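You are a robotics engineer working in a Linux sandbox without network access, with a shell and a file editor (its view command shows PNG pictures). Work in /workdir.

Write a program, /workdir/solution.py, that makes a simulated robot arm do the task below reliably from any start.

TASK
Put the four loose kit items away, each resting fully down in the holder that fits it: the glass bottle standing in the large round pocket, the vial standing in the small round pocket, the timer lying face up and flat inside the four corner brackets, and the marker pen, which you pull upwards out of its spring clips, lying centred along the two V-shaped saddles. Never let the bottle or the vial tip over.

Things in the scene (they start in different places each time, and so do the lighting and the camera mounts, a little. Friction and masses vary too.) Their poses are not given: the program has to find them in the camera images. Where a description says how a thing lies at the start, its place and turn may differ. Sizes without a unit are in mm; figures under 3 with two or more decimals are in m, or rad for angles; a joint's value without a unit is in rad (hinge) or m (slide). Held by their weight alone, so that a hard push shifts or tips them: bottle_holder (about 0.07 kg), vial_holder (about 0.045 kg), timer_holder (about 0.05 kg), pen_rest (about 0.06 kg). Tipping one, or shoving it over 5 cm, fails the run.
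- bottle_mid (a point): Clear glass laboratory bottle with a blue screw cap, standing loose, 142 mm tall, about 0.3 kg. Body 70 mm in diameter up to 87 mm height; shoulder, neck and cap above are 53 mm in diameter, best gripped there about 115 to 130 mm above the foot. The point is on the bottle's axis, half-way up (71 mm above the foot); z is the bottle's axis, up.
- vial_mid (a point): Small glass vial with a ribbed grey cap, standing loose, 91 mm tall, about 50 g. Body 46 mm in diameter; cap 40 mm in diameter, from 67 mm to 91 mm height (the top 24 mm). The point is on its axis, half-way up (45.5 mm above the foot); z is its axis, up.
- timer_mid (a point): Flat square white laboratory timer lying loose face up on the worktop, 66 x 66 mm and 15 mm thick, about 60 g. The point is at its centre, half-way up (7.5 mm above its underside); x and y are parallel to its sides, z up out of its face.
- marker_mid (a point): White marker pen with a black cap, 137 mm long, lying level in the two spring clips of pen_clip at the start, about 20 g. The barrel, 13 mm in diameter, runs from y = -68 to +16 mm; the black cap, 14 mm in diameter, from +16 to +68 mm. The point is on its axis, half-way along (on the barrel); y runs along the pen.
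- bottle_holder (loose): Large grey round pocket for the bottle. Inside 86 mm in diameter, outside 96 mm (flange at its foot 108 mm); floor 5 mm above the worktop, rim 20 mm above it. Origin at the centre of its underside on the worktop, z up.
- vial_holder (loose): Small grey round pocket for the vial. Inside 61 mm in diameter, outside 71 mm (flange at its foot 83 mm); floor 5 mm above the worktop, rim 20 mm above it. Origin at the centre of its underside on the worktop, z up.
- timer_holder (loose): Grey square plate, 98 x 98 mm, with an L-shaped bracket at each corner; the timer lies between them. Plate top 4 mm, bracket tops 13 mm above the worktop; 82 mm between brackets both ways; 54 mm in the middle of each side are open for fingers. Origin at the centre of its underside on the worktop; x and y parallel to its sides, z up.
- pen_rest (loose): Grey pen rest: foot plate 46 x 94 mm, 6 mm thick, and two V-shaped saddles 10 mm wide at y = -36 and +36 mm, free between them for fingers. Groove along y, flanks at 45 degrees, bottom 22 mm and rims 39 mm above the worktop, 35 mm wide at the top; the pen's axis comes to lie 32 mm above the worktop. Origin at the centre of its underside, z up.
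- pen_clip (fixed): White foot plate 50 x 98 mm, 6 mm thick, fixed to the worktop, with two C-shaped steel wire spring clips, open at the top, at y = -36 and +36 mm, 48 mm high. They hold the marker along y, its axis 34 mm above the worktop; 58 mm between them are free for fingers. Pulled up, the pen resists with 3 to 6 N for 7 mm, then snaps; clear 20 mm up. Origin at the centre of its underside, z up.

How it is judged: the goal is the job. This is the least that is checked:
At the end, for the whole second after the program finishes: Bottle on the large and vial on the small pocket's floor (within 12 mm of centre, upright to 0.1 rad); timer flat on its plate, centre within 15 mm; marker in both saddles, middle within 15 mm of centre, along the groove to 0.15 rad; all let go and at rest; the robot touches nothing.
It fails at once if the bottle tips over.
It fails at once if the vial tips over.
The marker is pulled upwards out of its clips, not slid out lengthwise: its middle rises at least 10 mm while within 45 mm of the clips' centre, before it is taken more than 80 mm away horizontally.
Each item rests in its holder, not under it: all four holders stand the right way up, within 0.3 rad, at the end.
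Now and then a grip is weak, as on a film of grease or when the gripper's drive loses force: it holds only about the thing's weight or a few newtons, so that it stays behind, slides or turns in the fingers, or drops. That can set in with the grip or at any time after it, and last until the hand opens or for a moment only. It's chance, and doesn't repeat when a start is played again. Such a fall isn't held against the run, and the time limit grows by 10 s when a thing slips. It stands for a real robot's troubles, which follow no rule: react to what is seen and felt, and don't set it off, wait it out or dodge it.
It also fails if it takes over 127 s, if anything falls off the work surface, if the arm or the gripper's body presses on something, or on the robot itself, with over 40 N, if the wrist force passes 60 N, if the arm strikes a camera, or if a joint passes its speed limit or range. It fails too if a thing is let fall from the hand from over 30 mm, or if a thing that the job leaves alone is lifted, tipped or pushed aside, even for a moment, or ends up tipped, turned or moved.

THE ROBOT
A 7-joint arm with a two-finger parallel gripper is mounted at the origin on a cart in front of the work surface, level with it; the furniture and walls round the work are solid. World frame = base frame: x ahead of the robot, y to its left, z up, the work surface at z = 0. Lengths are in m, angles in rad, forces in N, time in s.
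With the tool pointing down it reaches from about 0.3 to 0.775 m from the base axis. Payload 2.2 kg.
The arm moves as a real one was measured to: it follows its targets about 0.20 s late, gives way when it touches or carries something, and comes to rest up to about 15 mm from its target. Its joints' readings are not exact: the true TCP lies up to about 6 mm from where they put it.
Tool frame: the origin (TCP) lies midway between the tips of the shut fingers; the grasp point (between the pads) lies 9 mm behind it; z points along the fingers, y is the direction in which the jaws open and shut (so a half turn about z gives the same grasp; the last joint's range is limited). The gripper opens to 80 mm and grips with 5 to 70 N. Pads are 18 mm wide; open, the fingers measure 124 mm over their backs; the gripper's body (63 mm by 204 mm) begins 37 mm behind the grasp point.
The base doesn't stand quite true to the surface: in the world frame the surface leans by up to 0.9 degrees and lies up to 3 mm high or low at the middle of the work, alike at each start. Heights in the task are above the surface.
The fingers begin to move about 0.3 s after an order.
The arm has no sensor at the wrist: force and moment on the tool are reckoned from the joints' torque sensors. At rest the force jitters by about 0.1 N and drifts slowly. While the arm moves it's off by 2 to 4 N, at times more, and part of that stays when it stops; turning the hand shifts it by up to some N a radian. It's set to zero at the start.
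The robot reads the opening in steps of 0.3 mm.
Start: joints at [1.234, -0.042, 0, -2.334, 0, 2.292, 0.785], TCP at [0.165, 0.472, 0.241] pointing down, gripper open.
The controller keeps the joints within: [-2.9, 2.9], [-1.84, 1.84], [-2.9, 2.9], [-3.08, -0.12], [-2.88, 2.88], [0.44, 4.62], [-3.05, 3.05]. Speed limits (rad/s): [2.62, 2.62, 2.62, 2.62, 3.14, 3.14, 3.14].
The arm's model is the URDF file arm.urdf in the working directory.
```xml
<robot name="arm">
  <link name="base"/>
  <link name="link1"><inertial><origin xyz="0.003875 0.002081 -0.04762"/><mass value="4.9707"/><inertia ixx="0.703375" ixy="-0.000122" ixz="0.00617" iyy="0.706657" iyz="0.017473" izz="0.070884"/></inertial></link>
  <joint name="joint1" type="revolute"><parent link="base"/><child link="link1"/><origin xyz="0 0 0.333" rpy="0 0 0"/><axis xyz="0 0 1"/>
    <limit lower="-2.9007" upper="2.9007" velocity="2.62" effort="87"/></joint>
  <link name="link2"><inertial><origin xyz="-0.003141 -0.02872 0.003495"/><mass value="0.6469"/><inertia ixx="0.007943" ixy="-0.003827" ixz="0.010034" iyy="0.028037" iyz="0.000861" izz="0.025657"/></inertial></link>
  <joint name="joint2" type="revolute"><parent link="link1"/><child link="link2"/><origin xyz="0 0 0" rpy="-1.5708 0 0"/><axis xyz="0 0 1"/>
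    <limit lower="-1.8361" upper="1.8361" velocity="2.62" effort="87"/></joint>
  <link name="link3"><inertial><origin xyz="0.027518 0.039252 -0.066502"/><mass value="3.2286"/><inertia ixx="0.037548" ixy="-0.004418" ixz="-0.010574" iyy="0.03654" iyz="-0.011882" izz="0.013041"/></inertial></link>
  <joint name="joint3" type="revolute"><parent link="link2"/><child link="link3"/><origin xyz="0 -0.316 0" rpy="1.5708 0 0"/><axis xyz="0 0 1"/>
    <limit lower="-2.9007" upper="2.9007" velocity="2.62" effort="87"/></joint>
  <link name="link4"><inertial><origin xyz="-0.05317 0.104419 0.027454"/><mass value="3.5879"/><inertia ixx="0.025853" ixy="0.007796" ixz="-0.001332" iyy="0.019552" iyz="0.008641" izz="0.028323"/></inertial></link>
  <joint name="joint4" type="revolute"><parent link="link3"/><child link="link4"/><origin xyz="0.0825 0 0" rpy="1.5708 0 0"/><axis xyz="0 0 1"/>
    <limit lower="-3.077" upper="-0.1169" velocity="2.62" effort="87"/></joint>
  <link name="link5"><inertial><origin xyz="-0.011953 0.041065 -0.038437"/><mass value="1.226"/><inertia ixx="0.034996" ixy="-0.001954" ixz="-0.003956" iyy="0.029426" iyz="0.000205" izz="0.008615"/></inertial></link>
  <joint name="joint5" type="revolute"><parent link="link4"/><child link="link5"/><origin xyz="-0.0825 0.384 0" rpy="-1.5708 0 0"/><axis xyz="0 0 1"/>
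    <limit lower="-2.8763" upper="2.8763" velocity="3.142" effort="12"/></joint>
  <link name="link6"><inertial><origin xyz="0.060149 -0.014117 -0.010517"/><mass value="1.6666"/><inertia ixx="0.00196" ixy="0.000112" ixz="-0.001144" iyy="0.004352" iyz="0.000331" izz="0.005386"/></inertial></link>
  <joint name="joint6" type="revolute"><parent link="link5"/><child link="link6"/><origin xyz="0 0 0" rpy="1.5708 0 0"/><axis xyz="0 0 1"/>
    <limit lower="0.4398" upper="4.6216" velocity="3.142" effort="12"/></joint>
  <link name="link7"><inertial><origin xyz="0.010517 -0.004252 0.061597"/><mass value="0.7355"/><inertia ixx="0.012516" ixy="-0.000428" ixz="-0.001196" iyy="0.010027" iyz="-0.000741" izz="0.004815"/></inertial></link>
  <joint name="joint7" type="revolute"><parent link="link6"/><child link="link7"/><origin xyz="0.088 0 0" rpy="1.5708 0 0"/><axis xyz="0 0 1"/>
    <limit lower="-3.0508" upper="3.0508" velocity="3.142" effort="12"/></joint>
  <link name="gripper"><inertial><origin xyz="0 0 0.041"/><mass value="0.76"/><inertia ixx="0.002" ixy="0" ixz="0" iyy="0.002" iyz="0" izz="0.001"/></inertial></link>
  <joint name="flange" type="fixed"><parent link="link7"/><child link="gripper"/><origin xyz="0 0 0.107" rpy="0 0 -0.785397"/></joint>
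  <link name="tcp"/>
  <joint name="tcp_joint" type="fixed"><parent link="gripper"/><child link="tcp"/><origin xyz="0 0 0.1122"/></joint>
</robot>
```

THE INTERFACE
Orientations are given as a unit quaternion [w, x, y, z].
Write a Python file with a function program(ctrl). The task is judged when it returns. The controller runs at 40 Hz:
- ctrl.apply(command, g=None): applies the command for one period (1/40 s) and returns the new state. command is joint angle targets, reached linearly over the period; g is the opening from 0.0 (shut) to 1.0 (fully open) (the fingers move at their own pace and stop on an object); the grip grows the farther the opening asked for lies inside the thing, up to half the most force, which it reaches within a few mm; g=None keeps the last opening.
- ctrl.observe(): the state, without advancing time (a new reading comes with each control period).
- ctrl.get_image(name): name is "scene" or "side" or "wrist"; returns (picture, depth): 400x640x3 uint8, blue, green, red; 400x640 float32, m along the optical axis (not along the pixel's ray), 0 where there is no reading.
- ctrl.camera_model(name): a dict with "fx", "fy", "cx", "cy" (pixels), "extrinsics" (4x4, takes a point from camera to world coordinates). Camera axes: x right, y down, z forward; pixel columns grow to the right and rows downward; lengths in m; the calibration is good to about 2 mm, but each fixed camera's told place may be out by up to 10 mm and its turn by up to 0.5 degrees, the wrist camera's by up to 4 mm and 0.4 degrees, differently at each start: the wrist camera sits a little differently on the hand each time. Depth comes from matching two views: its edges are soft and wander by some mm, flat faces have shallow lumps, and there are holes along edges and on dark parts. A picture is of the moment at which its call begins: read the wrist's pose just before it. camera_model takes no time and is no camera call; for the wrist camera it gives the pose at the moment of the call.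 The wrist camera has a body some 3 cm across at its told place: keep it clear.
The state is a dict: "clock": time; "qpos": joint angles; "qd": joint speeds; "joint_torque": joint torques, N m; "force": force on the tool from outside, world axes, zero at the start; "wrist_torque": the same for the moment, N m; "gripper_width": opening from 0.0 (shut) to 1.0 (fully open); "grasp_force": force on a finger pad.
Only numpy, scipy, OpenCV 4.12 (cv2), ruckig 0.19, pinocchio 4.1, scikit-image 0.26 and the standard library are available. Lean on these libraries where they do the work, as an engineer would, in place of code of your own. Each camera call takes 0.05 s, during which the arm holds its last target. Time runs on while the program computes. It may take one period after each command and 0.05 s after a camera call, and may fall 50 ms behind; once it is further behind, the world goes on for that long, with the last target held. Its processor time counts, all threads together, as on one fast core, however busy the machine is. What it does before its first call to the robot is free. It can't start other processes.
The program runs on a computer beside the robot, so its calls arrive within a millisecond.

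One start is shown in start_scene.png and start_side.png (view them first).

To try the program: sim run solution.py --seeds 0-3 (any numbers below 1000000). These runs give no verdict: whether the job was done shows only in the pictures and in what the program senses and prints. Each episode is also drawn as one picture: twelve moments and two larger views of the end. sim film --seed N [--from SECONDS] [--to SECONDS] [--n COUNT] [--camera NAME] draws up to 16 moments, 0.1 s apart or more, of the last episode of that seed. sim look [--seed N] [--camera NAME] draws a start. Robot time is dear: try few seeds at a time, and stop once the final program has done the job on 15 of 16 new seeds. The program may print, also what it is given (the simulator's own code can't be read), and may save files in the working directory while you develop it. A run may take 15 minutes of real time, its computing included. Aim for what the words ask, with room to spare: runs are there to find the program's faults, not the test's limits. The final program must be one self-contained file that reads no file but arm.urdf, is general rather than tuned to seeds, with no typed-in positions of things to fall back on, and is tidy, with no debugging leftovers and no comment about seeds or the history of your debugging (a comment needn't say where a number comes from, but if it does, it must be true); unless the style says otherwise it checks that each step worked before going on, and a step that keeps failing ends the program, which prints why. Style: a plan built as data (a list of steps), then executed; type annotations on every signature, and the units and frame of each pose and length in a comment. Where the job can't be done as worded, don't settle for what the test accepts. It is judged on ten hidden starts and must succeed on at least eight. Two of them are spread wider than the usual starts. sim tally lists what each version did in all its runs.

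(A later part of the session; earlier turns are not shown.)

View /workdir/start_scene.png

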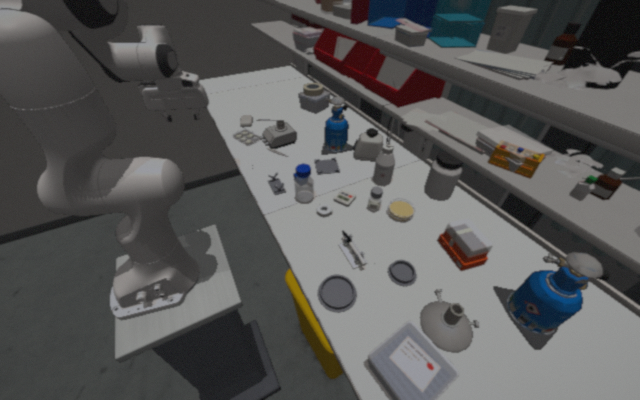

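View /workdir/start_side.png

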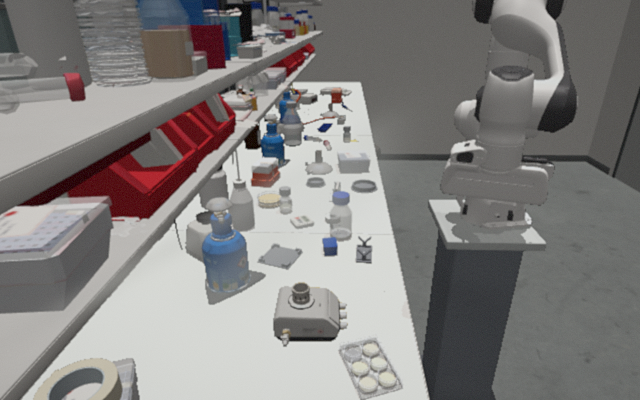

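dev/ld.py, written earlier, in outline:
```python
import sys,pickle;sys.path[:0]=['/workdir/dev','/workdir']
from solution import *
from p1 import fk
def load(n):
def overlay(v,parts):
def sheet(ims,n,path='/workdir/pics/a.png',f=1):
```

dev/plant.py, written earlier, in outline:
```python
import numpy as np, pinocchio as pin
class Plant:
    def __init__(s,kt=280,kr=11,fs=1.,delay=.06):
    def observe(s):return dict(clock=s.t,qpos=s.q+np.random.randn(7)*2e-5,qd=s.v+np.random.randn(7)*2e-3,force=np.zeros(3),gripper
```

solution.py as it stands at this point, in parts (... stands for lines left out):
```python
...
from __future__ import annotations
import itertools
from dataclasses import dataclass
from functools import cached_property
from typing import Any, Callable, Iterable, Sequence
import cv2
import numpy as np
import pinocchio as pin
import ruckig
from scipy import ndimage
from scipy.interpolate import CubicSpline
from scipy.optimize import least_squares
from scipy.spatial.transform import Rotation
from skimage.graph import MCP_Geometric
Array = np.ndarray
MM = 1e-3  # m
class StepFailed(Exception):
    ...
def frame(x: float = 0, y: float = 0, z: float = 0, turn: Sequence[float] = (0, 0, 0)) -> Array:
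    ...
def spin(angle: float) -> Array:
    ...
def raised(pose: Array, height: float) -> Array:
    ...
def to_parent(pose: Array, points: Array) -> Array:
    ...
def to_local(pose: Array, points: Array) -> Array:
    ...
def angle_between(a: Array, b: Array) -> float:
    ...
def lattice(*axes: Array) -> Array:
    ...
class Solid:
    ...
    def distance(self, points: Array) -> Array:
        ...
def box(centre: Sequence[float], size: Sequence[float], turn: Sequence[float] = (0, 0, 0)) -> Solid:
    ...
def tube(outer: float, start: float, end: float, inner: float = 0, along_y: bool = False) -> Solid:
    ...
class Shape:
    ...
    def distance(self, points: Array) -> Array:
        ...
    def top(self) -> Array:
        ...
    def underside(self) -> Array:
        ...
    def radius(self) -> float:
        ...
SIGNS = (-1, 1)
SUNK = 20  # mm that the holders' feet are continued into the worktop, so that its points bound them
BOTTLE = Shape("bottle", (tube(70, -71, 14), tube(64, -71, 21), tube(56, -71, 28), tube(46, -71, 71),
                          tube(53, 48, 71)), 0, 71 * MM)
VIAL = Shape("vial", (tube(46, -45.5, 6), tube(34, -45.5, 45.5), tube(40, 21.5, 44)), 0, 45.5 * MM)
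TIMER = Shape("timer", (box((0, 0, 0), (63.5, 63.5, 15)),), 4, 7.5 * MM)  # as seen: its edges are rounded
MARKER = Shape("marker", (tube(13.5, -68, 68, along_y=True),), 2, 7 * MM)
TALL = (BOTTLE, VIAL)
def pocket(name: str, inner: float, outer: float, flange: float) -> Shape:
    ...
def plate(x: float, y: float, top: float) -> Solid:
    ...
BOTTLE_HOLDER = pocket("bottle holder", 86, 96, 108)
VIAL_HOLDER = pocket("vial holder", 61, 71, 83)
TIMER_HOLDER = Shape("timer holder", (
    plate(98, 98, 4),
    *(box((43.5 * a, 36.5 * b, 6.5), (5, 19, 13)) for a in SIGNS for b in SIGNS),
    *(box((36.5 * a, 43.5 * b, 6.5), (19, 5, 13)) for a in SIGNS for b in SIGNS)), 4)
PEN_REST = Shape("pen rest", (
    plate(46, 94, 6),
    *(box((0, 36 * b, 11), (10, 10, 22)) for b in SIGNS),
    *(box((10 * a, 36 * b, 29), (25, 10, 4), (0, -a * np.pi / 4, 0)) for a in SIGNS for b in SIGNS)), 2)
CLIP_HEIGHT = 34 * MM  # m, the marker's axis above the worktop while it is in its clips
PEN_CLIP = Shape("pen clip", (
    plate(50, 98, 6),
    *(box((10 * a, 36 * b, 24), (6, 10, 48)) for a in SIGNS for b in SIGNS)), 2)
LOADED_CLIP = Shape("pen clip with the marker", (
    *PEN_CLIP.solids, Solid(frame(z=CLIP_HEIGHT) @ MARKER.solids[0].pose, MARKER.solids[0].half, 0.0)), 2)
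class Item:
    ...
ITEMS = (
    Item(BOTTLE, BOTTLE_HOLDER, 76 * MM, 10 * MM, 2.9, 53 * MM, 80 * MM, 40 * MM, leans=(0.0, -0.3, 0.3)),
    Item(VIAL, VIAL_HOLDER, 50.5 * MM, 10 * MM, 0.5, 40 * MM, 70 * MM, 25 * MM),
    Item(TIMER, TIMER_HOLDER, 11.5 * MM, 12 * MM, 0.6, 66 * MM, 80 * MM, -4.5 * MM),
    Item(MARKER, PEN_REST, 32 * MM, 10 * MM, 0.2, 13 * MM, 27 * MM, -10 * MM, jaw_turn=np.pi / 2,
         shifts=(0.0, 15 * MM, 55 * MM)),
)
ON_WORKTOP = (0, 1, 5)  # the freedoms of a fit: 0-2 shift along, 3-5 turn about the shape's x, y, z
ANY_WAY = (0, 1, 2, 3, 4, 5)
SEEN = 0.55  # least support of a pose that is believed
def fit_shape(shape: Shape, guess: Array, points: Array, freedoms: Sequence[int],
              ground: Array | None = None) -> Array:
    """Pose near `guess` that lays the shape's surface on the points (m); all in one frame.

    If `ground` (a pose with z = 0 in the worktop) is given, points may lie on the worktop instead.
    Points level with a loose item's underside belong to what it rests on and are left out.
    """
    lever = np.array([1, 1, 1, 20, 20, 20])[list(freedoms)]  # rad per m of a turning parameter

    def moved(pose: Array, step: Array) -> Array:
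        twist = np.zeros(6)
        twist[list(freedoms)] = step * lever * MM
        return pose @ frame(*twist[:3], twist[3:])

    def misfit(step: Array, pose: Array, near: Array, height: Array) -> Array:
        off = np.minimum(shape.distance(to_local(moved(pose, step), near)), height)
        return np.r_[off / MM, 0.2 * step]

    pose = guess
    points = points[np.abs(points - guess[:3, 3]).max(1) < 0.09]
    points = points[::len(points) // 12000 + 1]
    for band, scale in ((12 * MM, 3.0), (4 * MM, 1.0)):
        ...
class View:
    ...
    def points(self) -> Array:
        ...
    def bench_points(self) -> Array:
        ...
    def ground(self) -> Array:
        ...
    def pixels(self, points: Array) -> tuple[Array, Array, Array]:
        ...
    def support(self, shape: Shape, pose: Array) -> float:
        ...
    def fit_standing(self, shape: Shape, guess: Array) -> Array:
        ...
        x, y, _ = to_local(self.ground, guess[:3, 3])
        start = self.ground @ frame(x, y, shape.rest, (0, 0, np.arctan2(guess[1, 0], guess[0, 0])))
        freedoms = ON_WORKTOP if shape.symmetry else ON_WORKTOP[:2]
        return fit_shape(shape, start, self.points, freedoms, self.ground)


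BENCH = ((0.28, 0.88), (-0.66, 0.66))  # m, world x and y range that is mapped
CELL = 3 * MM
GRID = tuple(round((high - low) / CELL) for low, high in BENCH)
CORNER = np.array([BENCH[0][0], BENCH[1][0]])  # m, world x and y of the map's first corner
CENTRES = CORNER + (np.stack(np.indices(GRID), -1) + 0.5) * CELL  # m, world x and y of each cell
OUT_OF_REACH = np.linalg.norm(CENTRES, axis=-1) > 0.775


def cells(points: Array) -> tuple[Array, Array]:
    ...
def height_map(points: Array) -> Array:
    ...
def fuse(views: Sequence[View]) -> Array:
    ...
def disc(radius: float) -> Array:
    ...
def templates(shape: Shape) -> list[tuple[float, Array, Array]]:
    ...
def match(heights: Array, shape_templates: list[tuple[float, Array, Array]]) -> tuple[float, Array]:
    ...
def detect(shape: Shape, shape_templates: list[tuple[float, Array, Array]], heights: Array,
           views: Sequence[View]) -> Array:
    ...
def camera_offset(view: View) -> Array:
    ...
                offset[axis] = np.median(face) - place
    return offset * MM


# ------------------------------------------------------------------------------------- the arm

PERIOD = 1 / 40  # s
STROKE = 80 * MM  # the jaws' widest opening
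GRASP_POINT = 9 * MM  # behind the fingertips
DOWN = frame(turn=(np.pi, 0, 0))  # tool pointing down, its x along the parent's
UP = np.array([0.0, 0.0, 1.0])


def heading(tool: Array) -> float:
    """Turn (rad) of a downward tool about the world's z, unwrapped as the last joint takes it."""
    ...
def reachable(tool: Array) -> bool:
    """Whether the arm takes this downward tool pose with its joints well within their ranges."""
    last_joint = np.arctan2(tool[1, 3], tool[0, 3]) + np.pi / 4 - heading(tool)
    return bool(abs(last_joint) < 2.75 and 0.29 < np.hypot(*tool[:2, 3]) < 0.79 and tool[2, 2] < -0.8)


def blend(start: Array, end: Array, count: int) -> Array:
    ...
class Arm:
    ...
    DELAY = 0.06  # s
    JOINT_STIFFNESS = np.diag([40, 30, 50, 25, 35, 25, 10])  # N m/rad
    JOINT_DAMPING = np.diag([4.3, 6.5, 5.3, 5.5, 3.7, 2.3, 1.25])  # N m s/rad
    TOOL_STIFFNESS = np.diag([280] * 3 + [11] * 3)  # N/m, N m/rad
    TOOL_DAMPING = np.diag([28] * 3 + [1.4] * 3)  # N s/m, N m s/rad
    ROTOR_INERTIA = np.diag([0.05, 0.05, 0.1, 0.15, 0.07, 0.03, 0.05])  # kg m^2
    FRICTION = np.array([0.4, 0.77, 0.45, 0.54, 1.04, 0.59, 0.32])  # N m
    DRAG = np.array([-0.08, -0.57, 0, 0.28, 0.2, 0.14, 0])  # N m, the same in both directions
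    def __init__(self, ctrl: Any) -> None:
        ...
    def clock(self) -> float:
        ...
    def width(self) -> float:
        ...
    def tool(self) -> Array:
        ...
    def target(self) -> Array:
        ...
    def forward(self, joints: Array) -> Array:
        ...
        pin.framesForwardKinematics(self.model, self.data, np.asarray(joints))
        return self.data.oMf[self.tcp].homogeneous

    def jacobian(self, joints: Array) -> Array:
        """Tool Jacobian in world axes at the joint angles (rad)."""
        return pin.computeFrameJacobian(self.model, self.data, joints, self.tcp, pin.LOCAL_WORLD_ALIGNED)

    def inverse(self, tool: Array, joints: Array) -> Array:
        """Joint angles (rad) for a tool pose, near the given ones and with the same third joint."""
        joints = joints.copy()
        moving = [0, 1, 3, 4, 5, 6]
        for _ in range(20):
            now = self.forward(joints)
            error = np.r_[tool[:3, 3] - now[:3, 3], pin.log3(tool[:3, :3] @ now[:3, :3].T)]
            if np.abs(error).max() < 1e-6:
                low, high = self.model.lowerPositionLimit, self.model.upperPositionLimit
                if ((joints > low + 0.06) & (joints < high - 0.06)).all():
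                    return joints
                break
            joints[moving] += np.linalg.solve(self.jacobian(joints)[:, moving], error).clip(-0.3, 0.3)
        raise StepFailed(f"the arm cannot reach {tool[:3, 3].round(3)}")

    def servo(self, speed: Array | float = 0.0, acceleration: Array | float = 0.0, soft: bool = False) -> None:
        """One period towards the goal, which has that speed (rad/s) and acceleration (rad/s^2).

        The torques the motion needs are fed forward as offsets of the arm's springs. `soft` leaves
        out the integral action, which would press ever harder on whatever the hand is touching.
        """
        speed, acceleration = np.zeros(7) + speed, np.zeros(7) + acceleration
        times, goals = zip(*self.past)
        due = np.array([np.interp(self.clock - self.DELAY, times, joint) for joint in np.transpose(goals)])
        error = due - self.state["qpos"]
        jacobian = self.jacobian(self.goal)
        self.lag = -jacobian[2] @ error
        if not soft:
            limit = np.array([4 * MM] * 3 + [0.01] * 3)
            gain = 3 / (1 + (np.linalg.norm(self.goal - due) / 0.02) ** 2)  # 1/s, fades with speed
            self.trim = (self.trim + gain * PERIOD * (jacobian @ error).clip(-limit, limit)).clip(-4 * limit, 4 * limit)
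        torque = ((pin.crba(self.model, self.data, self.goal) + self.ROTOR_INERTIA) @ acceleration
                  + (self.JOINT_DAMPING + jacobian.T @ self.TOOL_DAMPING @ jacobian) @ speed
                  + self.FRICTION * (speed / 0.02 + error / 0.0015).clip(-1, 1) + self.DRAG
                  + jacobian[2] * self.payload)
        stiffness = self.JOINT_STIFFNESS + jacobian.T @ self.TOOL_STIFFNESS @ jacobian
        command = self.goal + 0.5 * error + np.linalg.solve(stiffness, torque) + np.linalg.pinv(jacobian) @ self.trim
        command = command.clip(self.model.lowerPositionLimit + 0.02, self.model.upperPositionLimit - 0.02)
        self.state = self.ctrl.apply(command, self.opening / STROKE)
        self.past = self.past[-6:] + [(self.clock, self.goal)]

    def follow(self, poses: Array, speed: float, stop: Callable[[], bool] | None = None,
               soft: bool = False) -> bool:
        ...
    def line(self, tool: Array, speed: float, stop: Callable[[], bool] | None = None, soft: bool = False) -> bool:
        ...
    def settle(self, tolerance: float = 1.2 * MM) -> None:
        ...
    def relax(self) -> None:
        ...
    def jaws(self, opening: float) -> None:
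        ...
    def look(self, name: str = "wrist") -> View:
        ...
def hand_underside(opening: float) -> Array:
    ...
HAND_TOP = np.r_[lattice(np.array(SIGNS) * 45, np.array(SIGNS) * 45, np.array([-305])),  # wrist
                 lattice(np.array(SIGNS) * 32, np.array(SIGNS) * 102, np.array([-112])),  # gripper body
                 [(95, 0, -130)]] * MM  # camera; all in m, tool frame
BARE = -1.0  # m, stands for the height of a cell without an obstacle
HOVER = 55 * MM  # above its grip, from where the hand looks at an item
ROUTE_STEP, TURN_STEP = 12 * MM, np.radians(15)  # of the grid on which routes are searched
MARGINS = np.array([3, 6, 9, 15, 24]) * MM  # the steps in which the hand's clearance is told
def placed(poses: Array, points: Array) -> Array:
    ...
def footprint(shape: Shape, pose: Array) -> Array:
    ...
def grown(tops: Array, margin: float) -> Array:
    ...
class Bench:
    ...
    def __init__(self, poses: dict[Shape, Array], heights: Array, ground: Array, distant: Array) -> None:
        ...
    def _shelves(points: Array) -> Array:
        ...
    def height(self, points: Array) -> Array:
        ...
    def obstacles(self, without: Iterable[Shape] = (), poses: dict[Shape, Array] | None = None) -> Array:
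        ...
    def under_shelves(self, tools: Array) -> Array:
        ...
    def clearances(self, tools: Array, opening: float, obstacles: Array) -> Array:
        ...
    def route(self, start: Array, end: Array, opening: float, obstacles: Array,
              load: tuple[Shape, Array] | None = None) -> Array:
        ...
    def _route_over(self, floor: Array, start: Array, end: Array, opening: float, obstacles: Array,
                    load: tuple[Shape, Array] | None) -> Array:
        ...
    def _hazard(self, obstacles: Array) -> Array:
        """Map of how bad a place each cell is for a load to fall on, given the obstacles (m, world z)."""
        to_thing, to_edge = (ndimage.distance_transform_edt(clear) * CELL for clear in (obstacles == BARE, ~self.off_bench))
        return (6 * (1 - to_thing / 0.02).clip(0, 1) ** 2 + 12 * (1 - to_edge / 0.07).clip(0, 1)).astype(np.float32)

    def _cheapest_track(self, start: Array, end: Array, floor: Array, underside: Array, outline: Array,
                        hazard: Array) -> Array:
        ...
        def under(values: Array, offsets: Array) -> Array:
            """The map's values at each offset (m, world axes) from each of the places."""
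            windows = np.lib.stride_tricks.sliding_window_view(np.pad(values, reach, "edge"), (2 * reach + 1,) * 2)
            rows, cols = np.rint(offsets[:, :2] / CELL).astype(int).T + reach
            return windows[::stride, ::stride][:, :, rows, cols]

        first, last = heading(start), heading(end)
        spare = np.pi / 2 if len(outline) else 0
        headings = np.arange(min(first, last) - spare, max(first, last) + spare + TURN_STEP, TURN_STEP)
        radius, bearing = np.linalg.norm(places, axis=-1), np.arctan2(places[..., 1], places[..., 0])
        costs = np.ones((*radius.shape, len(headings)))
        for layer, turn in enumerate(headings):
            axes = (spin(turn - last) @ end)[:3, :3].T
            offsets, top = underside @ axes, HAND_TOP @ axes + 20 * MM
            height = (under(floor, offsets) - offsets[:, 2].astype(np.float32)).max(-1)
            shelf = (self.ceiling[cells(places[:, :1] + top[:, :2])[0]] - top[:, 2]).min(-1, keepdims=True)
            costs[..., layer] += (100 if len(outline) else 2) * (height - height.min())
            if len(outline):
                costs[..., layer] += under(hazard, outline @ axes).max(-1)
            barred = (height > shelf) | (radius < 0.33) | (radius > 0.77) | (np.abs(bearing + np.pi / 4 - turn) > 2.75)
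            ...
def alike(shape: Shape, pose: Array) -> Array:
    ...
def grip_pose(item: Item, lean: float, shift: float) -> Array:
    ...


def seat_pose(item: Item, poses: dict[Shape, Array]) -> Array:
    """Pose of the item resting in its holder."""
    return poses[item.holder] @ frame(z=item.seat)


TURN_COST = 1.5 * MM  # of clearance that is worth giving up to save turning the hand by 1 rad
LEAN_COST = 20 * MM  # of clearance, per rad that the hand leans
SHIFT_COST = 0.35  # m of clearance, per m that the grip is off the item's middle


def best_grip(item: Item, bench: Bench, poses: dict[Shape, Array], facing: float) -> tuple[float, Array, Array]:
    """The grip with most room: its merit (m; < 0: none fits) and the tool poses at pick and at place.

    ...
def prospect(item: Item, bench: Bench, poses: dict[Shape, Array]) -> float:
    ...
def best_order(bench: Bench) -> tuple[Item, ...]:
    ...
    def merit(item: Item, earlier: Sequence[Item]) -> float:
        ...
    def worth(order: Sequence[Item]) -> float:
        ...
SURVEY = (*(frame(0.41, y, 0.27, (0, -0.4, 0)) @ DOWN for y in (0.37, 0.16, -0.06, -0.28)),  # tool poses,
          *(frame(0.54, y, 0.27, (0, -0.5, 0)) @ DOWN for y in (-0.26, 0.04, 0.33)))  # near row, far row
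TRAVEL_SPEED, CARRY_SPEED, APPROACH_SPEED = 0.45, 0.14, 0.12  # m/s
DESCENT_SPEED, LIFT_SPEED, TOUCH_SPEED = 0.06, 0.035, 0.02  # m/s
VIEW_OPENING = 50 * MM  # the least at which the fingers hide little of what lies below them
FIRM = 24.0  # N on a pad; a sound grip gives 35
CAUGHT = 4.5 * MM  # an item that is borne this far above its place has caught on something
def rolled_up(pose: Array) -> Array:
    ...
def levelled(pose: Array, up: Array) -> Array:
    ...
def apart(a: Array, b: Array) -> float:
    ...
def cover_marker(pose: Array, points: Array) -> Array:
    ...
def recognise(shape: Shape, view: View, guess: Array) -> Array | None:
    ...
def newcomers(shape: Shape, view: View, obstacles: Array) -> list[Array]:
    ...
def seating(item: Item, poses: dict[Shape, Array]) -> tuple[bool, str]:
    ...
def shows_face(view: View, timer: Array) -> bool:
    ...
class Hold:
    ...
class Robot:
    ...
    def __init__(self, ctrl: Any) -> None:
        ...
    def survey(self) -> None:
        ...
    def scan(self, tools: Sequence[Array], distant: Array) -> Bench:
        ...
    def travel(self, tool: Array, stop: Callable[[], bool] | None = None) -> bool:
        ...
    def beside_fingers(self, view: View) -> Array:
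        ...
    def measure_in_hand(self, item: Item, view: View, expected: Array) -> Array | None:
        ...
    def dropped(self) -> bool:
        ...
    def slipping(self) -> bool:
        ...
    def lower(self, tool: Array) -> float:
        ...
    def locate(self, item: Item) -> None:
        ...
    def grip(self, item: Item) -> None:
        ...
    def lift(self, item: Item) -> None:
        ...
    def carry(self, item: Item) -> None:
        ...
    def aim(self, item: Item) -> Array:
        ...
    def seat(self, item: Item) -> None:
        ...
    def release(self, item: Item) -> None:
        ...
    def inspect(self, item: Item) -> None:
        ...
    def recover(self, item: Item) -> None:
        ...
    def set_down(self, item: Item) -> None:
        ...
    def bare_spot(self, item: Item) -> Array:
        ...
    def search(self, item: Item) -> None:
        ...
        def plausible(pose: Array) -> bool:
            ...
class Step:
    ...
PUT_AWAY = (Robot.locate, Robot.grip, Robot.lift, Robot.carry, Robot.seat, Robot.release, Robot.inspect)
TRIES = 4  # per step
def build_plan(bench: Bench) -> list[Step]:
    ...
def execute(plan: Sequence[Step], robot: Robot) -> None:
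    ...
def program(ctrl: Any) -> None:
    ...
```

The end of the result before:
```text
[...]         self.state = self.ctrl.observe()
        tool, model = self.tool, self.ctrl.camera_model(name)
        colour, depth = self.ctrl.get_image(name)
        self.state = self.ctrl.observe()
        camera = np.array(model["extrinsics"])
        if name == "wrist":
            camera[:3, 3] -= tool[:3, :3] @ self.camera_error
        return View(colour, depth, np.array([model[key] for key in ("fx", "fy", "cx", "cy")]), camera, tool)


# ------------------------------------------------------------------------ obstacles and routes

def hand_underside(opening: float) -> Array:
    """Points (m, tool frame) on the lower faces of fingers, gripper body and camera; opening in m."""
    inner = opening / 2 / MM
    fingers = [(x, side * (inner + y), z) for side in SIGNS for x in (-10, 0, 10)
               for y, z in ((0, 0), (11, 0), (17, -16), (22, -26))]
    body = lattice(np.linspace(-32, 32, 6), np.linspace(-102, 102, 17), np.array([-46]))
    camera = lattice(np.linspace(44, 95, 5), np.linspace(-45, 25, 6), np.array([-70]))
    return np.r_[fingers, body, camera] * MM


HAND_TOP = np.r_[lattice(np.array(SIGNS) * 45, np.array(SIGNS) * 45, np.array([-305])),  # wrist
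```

```bash
cd /workdir; cat > dev/t7.py <<'E'
from ld import *
import os;os.chdir('/workdir')
from plant import Plant
arm=Arm(Plant());np.set_printoptions(precision=2)
for r in (.31,.33,.35,.37,.40,.44,.7,.78):
  for z in (0,.03,.07,.15):
    try:
        q=arm.goal
        for p in blend(arm.target,frame(r,0,z,(.02,.015,0))@DOWN,30):q=arm.inverse(p,q)
        print(r,z,q)
    except StepFailed as e:print(r,z,e)
E
python3 dev/t7.py; sed -n '620,1316p' solution.py | grep -n "^def \|^class \|    def " | awk '{print $1,$2,$3}' | tr '\n' ' '
```

```text
0.31 0 [ 0.24  0.33 -0.   -2.81  1.1   3.12 -0.08]
0.31 0.03 the arm cannot reach [0.27 0.15 0.1 ]
0.31 0.07 the arm cannot reach [0.27 0.15 0.12]
0.31 0.15 the arm cannot reach [0.28 0.1  0.17]
0.33 0 [ 0.18  0.33 -0.   -2.8   0.83  3.11  0.14]
0.33 0.03 [ 0.05  0.19 -0.   -2.89  0.25  3.06  0.59]
0.33 0.07 [ 0.01  0.   -0.   -2.92  0.09  2.91  0.71]
0.33 0.15 [-0.   -0.32 -0.   -2.93  0.04  2.59  0.75]
0.35 0 [ 0.12  0.34 -0.   -2.78  0.54  3.1   0.36]
0.35 0.03 [ 0.03  0.21 -0.   -2.83  0.18  3.03  0.64]
0.35 0.07 [ 0.01  0.04 -0.   -2.86  0.08  2.89  0.71]
0.35 0.15 [-0.   -0.26 -0.   -2.87  0.04  2.59  0.75]
0.37 0 [ 0.06  0.36 -0.   -2.74  0.32  3.08  0.53]
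0.37 0.03 [ 0.02  0.24 -0.   -2.77  0.14  3.    0.67]
0.37 0.07 [ 0.01  0.08 -0.   -2.8   0.07  2.87  0.72]
0.37 0.15 [-0.   -0.2  -0.   -2.81  0.04  2.59  0.75]
0.4 0 [ 0.03  0.39 -0.   -2.65  0.18  3.02  0.64]
0.4 0.03 [ 0.01  0.28 -0.   -2.68  0.1   2.95  0.69]
0.4 0.07 [ 0.    0.14 -0.   -2.71  0.07  2.83  0.73]
0.4 0.15 [-0.   -0.11 -0.   -2.71  0.04  2.58  0.75]
0.44 0 [ 0.01  0.44 -0.   -2.53  0.11  2.95  0.69]
0.44 0.03 [ 0.01  0.34 -0.   -2.56  0.08  2.88  0.71]
0.44 0.07 [ 0.    0.22 -0.   -2.58  0.06  2.78  0.73]
0.44 0.15 [-0.   -0.01 -0.   -2.58  0.04  2.56  0.75]
0.7 0 [-0.    0.92 -0.   -1.5   0.03  2.41  0.76]
0.7 0.03 [-0.    0.86 -0.   -1.53  0.03  2.38  0.76]
0.7 0.07 [-0.    0.79 -0.   -1.55  0.03  2.32  0.76]
0.7 0.15 [-0.    0.65 -0.   -1.56  0.02  2.19  0.77]
0.78 0 [-0.    1.25 -0.   -0.88  0.02  2.11  0.77]
0.78 0.03 [-0.    1.18 -0.   -0.93  0.02  2.1   0.77]
0.78 0.07 [-0.    1.1  -0.   -0.97  0.02  2.06  0.77]
0.78 0.15 [-0.    0.98 -0.   -0.98  0.02  1.94  0.77]
10:def placed(poses: Array, 15:def footprint(shape: Shape, 20:def grown(tops: Array, 25:class Bench:  28: def __init__(self, 45: def _shelves(points: 51: def height(self, 55: def obstacles(self, 60: def under_shelves(self, 65: def clearances(self, 75: def route(self, 91: def _route_over(self, 114: def _hazard(self, 119: def _cheapest_track(self, 129: def under(values: 158:def alike(shape: Shape, 163:def grip_pose(item: Item, 169:def seat_pose(item: Item, 179:def best_grip(item: Item, 202:def prospect(item: Item, 217:def best_order(bench: Bench) 221: def merit(item: 229: def worth(order: 250:def rolled_up(pose: Array) 255:def levelled(pose: Array, 262:def apart(a: Array, 267:def cover_marker(pose: Array, 277:def recognise(shape: Shape, 285:def newcomers(shape: Shape, 315:def seating(item: Item, 324:def shows_face(view: View, 331:class Hold:  340:class Robot:  343: def __init__(self, 351: def survey(self) 363: def scan(self, 377: def travel(self, 391: def beside_fingers(self, 398: def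 measure_in_hand(self, 409: def dropped(self) 413: def slipping(self) 425: def lower(self, 436: def locate(self, 460: def grip(self, 486: def lift(self, 496: def carry(self, 507: def aim(self, 526: def seat(self, 541: def release(self, 557: def inspect(self, 574: def recover(self, 581: def set_down(self, 604: def bare_spot(self, 624: def search(self, 629: def plausible(pose: 654:class Step:  664:def build_plan(bench: Bench) 669:def execute(plan: Sequence[Step], 688:def program(ctrl: Any)
```

```bash
cd /workdir; python3 - <<'E'
s=open('solution.py').read()
def R(a,b):
    global s
    assert s.count(a)==1,(a,s.count(a));s=s.replace(a,b)
def B(a,b,new):
    global s
    i=s.index(a);j=s.index(b,i);s=s[:i]+new+s[j:]
B('    def inverse(','    def servo(','''    def inverse(self, tool: Array, joints: Array) -> Array:
        """Joint angles (rad) for a tool pose, near the given ones and with least twist in the arm."""
        twisting = np.array([0, 0, 1, 0, 0.3, 0, 0])  # weights of the joints that are kept near zero
        for _ in range(30):
            now, jacobian = self.forward(joints), self.jacobian(joints)
            error = np.r_[tool[:3, 3] - now[:3, 3], pin.log3(tool[:3, :3] @ now[:3, :3].T)]
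            twist = twisting * np.linalg.svd(jacobian)[2][-1]  # its gradient along the elbow's free swing
            step = np.linalg.solve(np.vstack([jacobian, twist]), np.r_[error, -twist @ joints])
            joints = joints + step.clip(-0.3, 0.3)
            if np.abs(step).max() < 1e-5:
                low, high = self.model.lowerPositionLimit, self.model.upperPositionLimit
                if ((joints > low + 0.06) & (joints < high - 0.06)).all():
                    return joints
                break
        raise StepFailed(f"the arm cannot reach {tool[:3, 3].round(3)}")

''')
R('''        to_thing, to_edge = (ndimage.distance_transform_edt(clear) * CELL for clear in (obstacles == BARE, ~self.off_bench))
        return (6 * (1 - to_thing / 0.02).clip(0, 1) ** 2 + 12 * (1 - to_edge / 0.07).clip(0, 1)).astype(np.float32)
''','''        to_thing = ndimage.distance_transform_edt(obstacles == BARE) * CELL  # m
        to_edge = ndimage.distance_transform_edt(~self.off_bench) * CELL  # m
        return (6 * (1 - to_thing / 0.02).clip(0, 1) ** 2 + 12 * (1 - to_edge / 0.07).clip(0, 1)).astype(np.float32)
''')
R('''    def moved(pose: Array, step: Array) -> Array:
''','''    def moved(pose: Array, step: Array) -> Array:
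        """The pose after a step (mm) in each freedom, taken in the shape's frame."""
''')
R('''near: Array, height: Array) -> Array:
''','''near: Array, height: Array) -> Array:
        """Residuals (mm) of the points `near` (m), which lie `height` (m) above the worktop."""
''')
R('0.29 < np.hypot','0.32 < np.hypot')
open('solution.py','w').write(s)
E
cat >> dev/t7.py <<'E'
import time
rng=np.random.default_rng(0);bad=0;worst=0;mx=np.zeros(7);q=arm.goal;t=time.time();n=0
print(np.abs(arm.inverse(arm.target,arm.goal)-arm.goal).max())
for s in SURVEY:
    for p in blend(arm.forward(q),s,12):q=arm.inverse(p,q)
    print(q)
for i in range(600):
    lean=rng.choice([0,0,0,.3,-.3]);T=frame(rng.uniform(.35,.71),rng.uniform(-.42,.46),rng.uniform(0,.17) if not lean else rng.uniform(.11,.17),(0,0,rng.uniform(-3.1,3.1)))@frame(turn=(*rng.normal(size=2)*.03,0))@DOWN@frame(turn=(0,lean,0))
    if not reachable(T) or np.hypot(*T[:2,3])>.775:continue
    try:
        q1=q
        for p in blend(arm.forward(q),T,40):
            q2=arm.inverse(p,q1);worst=max(worst,np.abs(q2-q1)[:6].max());q1=q2;mx=np.maximum(mx,abs(q2));n+=1
        q=q1
    except StepFailed as e:bad+=1;print(e,T[:3,3],lean,heading(T),q1)
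print(bad,worst,mx,(time.time()-t)/n)
E
OMP_NUM_THREADS=1 python3 dev/t7.py | awk 'NR<=12||NR>32'; sed -n '620,1320p' solution.py | sed -n '1,30p;240,252p;650,720p'
```

```text
0.31 0 [-0.09  0.3   0.06 -2.92 -0.04  3.21  0.8 ]
0.31 0.03 the arm cannot reach [0.27 0.15 0.1 ]
0.31 0.07 the arm cannot reach [0.27 0.15 0.12]
0.31 0.15 the arm cannot reach [0.28 0.1  0.17]
0.33 0 [-0.08  0.32  0.06 -2.86 -0.02  3.16  0.78]
0.33 0.03 [-0.06  0.18  0.07 -2.89  0.1   3.06  0.7 ]
0.33 0.07 [ 0.01  0.    0.   -2.92  0.09  2.91  0.71]
0.33 0.15 [ 0.   -0.32 -0.01 -2.93  0.03  2.59  0.75]
0.35 0 [-0.07  0.34  0.06 -2.8   0.01  3.12  0.76]
0.35 0.03 [-0.04  0.21  0.05 -2.84  0.09  3.03  0.71]
0.35 0.07 [ 0.    0.04  0.   -2.86  0.08  2.89  0.71]
0.35 0.15 [ 0.   -0.26 -0.01 -2.87  0.04  2.59  0.75]
5.661345474639035e-07
[ 0.77 -0.04  0.01 -2.34 -0.5   2.53  1.94]
[ 0.32 -0.41  0.07 -2.76 -0.29  2.71  1.41]
[-0.12 -0.51 -0.04 -2.86  0.11  2.74  0.54]
[-0.58 -0.21 -0.05 -2.55  0.45  2.62 -0.21]
[-0.47  0.05  0.02 -2.29  0.56  2.74 -0.14]
[ 0.05 -0.12  0.02 -2.54 -0.14  2.92  0.98]
[ 0.61  0.15 -0.04 -2.15 -0.57  2.66  1.82]
the arm cannot reach [0.36 0.02 0.13] [0.35 0.   0.14] 0.3 -0.3694098039928946 [-0.35 -0.16  0.35 -3.01 -0.49  3.17  1.27]
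the arm cannot reach [ 0.57 -0.08  0.14] [ 0.57 -0.07  0.14] 0.3 -1.9898969636356552 [-0.01  0.43 -0.05 -1.95 -0.37  2.18  2.99]
the arm cannot reach [0.68 0.3  0.12] [0.7  0.3  0.12] -0.3 0.9060479563983526 [ 0.44  1.19 -0.01 -0.63 -0.05  1.55  0.47]
the arm cannot reach [ 0.38 -0.09  0.12] [ 0.38 -0.09  0.11] 0.3 -2.0592004052112634 [-0.18  0.02 -0.   -2.65 -0.46  2.52  2.98]
4 0.4995277785679978 [0.94 1.24 0.35 3.01 1.16 3.2  2.99] 0.00027031615960775295
    return np.r_[fingers, body, camera] * MM


HAND_TOP = np.r_[lattice(np.array(SIGNS) * 45, np.array(SIGNS) * 45, np.array([-305])),  # wrist
                 lattice(np.array(SIGNS) * 32, np.array(SIGNS) * 102, np.array([-112])),  # gripper body
                 [(95, 0, -130)]] * MM  # camera; all in m, tool frame
BARE = -1.0  # m, stands for the height of a cell without an obstacle
HOVER = 55 * MM  # above its grip, from where the hand looks at an item
ROUTE_STEP, TURN_STEP = 12 * MM, np.radians(15)  # of the grid on which routes are searched
MARGINS = np.array([3, 6, 9, 15, 24]) * MM  # the steps in which the hand's clearance is told


def placed(poses: Array, points: Array) -> Array:
    """Points (m) of a moving frame in the world frame, for each of its poses."""
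    return points @ np.swapaxes(poses[..., :3, :3], -1, -2) + poses[..., None, :3, 3]


def footprint(shape: Shape, pose: Array) -> Array:
    """Map of the world z (m) of the shape's top."""
    return np.nan_to_num(height_map(to_parent(pose, shape.top)), nan=BARE)


def grown(tops: Array, margin: float) -> Array:
    """Obstacle map (m, world z) grown sideways and upwards by the margin (m)."""
    return cv2.dilate(tops, disc(margin)) + margin


class Bench:
    """What the survey found: the parts' poses, the things to leave alone and the shelves overhead."""

    return max(itertools.permutations(ITEMS), key=worth)


# -------------------------------------------------------------------------------------- skills

SURVEY = (*(frame(0.41, y, 0.27, (0, -0.4, 0)) @ DOWN for y in (0.37, 0.16, -0.06, -0.28)),  # tool poses,
          *(frame(0.54, y, 0.27, (0, -0.5, 0)) @ DOWN for y in (-0.26, 0.04, 0.33)))  # near row, far row
TRAVEL_SPEED, CARRY_SPEED, APPROACH_SPEED = 0.45, 0.14, 0.12  # m/s
DESCENT_SPEED, LIFT_SPEED, TOUCH_SPEED = 0.06, 0.035, 0.02  # m/s
VIEW_OPENING = 50 * MM  # the least at which the fingers hide little of what lies below them
FIRM = 24.0  # N on a pad; a sound grip gives 35
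CAUGHT = 4.5 * MM  # an item that is borne this far above its place has caught on something

                bench.poses[shape] = max(found, key=lambda pose: view.support(shape, pose))
                return
        raise StepFailed(f"the {shape.name} is lost or has fallen over")


# ------------------------------------------------------------------------------------ the plan

@dataclass(frozen=True)
class Step:
    """One skill, applied to one item."""
    skill: Callable[[Robot, Item], None]
    item: Item


PUT_AWAY = (Robot.locate, Robot.grip, Robot.lift, Robot.carry, Robot.seat, Robot.release, Robot.inspect)
TRIES = 4  # per step


def build_plan(bench: Bench) -> list[Step]:
    """The steps that put all the items away."""
    return [Step(skill, item) for item in best_order(bench) for skill in PUT_AWAY]


def execute(plan: Sequence[Step], robot: Robot) -> None:
    """Run the plan. A failed step starts its item afresh, unless it keeps failing."""
    failures = dict.fromkeys(plan, 0)
    index = 0
    while index < len(plan):
        step = plan[index]
        try:
            step.skill(robot, step.item)
            index += 1
        except StepFailed as failure:
            print(f"{robot.arm.clock:5.1f} s: {step.skill.__name__} failed: {failure}")
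            robot.recover(step.item)
            failures[step] += 1
            if failures[step] == TRIES:
                raise StepFailed(f"{step.skill.__name__} failed {TRIES} times: {failure}") from failure
            fell_into_place = seating(step.item, robot.bench.poses)[0]
            index = plan.index(Step(PUT_AWAY[-1 if fell_into_place else 0], step.item))


def program(ctrl: Any) -> None:
    """Survey the bench, plan, and put the four items away."""
    cv2.setNumThreads(1)
    robot = Robot(ctrl)
    try:
        robot.survey()
        execute(build_plan(robot.bench), robot)
        print("All four items are put away.")
    except StepFailed as failure:
        print(f"Stopped: {failure}")
```

```bash
cd /workdir; sed -i 's/abs(last_joint) < 2.75/abs(last_joint) < 2.6/; s/ - turn) > 2.75)/ - turn) > 2.7)/; s/^VIEW_OPENING = .*/VIEW_OPENING = 50 * MM  # m between the pads, at which the fingers hide little of what lies below them/; s/^CELL = 3 \* MM/CELL = 3 * MM  # m, side of a cell of the map/; s/^STROKE = 80 \* MM  # the/STROKE = 80 * MM  # m, the/; s/# behind the fingertips/# m behind the fingertips/; s/# above its grip, from/# m above its grip, from/; s/# of the grid on which/# m and rad, of the grid on which/; s/# the steps in which the hand/# m, the steps in which the hand/; s/# an item that is borne this far/# m; an item that is borne this far/; s/MM  # of clearance/MM  # m of clearance/' solution.py
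sed -i 's/worst=max(worst,np.abs(q2-q1)\[:6\].max());/np.abs(q2-q1)[:6].max()>.12 and print("jump",np.abs(q2-q1)[:6].max().round(2),p[:3,3],p[:3,2],q2);/' dev/t7.py; OMP_NUM_THREADS=1 python3 dev/t7.py | awk 'NR>40'
```

```text
jump 0.12 [0.39 0.18 0.11] [ 0.2   0.13 -0.97] [ 0.46  0.04  0.03 -2.79  0.28  3.07  0.66]
jump 0.2 [0.38 0.19 0.11] [ 0.22  0.11 -0.97] [ 0.45  0.04  0.01 -2.8   0.08  3.09  0.92]
jump 0.28 [0.38 0.19 0.11] [ 0.24  0.1  -0.97] [ 0.44  0.04 -0.02 -2.8  -0.19  3.1   1.25]
jump 0.27 [0.38 0.19 0.11] [ 0.25  0.08 -0.96] [ 0.43  0.05 -0.04 -2.79 -0.46  3.09  1.57]
jump 0.19 [0.38 0.2  0.11] [ 0.27  0.05 -0.96] [ 0.42  0.05 -0.05 -2.76 -0.66  3.07  1.83]
jump 0.12 [0.38 0.2  0.11] [ 0.28  0.03 -0.96] [ 0.42  0.05 -0.04 -2.75 -0.78  3.04  2.05]
jump 0.12 [0.68 0.19 0.17] [-0.27 -0.13 -0.95] [ 0.3   0.89 -0.01 -1.06 -0.04  1.65  0.73]
jump 0.16 [0.69 0.2  0.17] [-0.27 -0.15 -0.95] [ 0.31  0.98 -0.01 -0.9  -0.05  1.57  0.69]
jump 0.25 [0.7  0.21 0.17] [-0.28 -0.18 -0.94] [ 0.33  1.12 -0.02 -0.65 -0.07  1.44  0.65]
jump 0.34 [ 0.44 -0.17  0.14] [ 0.29 -0.14 -0.95] [-0.37  0.05 -0.03 -2.72 -0.24  3.1  -2.13]
jump 0.24 [ 0.43 -0.17  0.14] [ 0.27 -0.17 -0.95] [-0.4   0.06 -0.05 -2.7  -0.48  3.07 -1.82]
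jump 0.14 [ 0.43 -0.18  0.14] [ 0.25 -0.2  -0.95] [-0.43  0.06 -0.04 -2.68 -0.62  3.04 -1.59]
jump 0.12 [0.51 0.46 0.16] [-0.22 -0.25 -0.94] [ 0.75  0.84 -0.01 -1.17 -0.03  1.66  0.79]
jump 0.19 [ 0.65 -0.34  0.15] [-0.31  0.04 -0.95] [-0.44  1.16 -0.02 -0.61 -0.08  1.47  0.39]
jump 0.27 [ 0.65 -0.32  0.15] [-0.31  0.04 -0.95] [-0.42  1.01 -0.02 -0.88 -0.08  1.59  0.42]
jump 0.15 [ 0.64 -0.3   0.15] [-0.31  0.05 -0.95] [-0.4   0.93 -0.02 -1.03 -0.07  1.65  0.45]
jump 0.15 [0.4  0.08 0.11] [ 0.2   0.02 -0.98] [ 0.17  0.   -0.   -2.83 -0.14  3.04  1.13]
jump 0.16 [0.4  0.09 0.11] [ 0.21  0.01 -0.98] [ 0.19  0.01 -0.01 -2.82 -0.3   3.03  1.35]
jump 0.14 [0.4  0.11 0.11] [ 0.22 -0.01 -0.98] [ 0.22  0.02 -0.01 -2.8  -0.44  3.02  1.56]
jump 0.15 [0.49 0.16 0.12] [ 0.34  0.02 -0.94] [ 0.46  0.22 -0.22 -2.55 -0.57  3.1   1.52]
jump 0.22 [0.49 0.15 0.12] [ 0.34  0.04 -0.94] [ 0.46  0.22 -0.21 -2.57 -0.35  3.13  1.25]
jump 0.18 [0.5  0.13 0.12] [ 0.34  0.06 -0.94] [ 0.38  0.22 -0.13 -2.57 -0.17  3.14  1.  ]
jump 0.14 [0.5  0.12 0.12] [ 0.34  0.07 -0.94] [ 0.26  0.22 -0.03 -2.57 -0.03  3.14  0.79]
jump 0.13 [0.51 0.11 0.12] [ 0.33  0.09 -0.94] [ 0.14  0.22  0.08 -2.56  0.1   3.13  0.59]
jump 0.14 [0.51 0.1  0.12] [ 0.32  0.11 -0.94] [ 0.06  0.23  0.16 -2.54  0.24  3.12  0.37]
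jump 0.15 [0.52 0.08 0.12] [ 0.32  0.13 -0.94] [ 0.01  0.24  0.19 -2.52  0.39  3.09  0.16]
jump 0.13 [0.53 0.07 0.12] [ 0.31  0.14 -0.94] [ 0.    0.24  0.19 -2.49  0.52  3.06 -0.04]
jump 0.25 [0.37 0.06 0.11] [ 0.26  0.07 -0.96] [ 0.45 -0.06 -0.16 -2.95  0.57  3.18  0.11]
jump 0.5 [0.37 0.05 0.11] [ 0.28  0.05 -0.96] [ 0.22 -0.09 -0.06 -3.    0.07  3.19  0.57]
jump 0.28 [0.36 0.04 0.12] [ 0.29  0.02 -0.96] [-0.06 -0.11  0.15 -3.01 -0.15  3.19  0.83]
jump 0.19 [0.36 0.04 0.12] [ 0.3  -0.01 -0.96] [-0.25 -0.13  0.29 -3.01 -0.31  3.19  1.05]
jump 0.17 [0.36 0.03 0.12] [ 0.3  -0.04 -0.95] [-0.35 -0.16  0.35 -3.01 -0.49  3.17  1.27]
the arm cannot reach [0.36 0.02 0.13] [0.35 0.   0.14] 0.3 -0.3694098039928946 [-0.35 -0.16  0.35 -3.01 -0.49  3.17  1.27]
jump 0.14 [0.7  0.26 0.15] [ 0.05 -0.32 -0.95] [ 0.48  0.91 -0.07 -1.12 -0.28  1.91  2.7 ]
the arm cannot reach [0.68 0.3  0.12] [0.7  0.3  0.12] -0.3 0.9060479563983526 [ 0.44  1.19 -0.01 -0.63 -0.05  1.55  0.47]
jump 0.12 [0.38 0.06 0.14] [ 0.26  0.04 -0.96] [ 0.15 -0.16  0.   -2.94 -0.01  3.05  0.74]
jump 0.13 [0.38 0.07 0.14] [ 0.26  0.02 -0.96] [ 0.13 -0.15  0.04 -2.93 -0.14  3.04  0.94]
jump 0.13 [0.38 0.08 0.14] [ 0.26  0.01 -0.96] [ 0.11 -0.14  0.06 -2.92 -0.27  3.04  1.14]
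jump 0.12 [0.61 0.42 0.13] [ 0.06 -0.36 -0.93] [ 0.72  0.98 -0.07 -1.05 -0.28  1.83 -0.23]
jump 0.16 [0.61 0.44 0.13] [ 0.07 -0.36 -0.93] [ 0.74  1.07 -0.07 -0.89 -0.27  1.75 -0.24]
jump 0.31 [0.61 0.46 0.13] [ 0.08 -0.36 -0.93] [ 0.76  1.24 -0.07 -0.58 -0.26  1.62 -0.27]
jump 0.15 [0.62 0.45 0.12] [ 0.07 -0.35 -0.93] [ 0.75  1.16 -0.07 -0.73 -0.26  1.69 -0.25]
2 0 [0.94 1.24 0.35 3.01 1.16 3.2  2.97] 0.0002572498344993826
```

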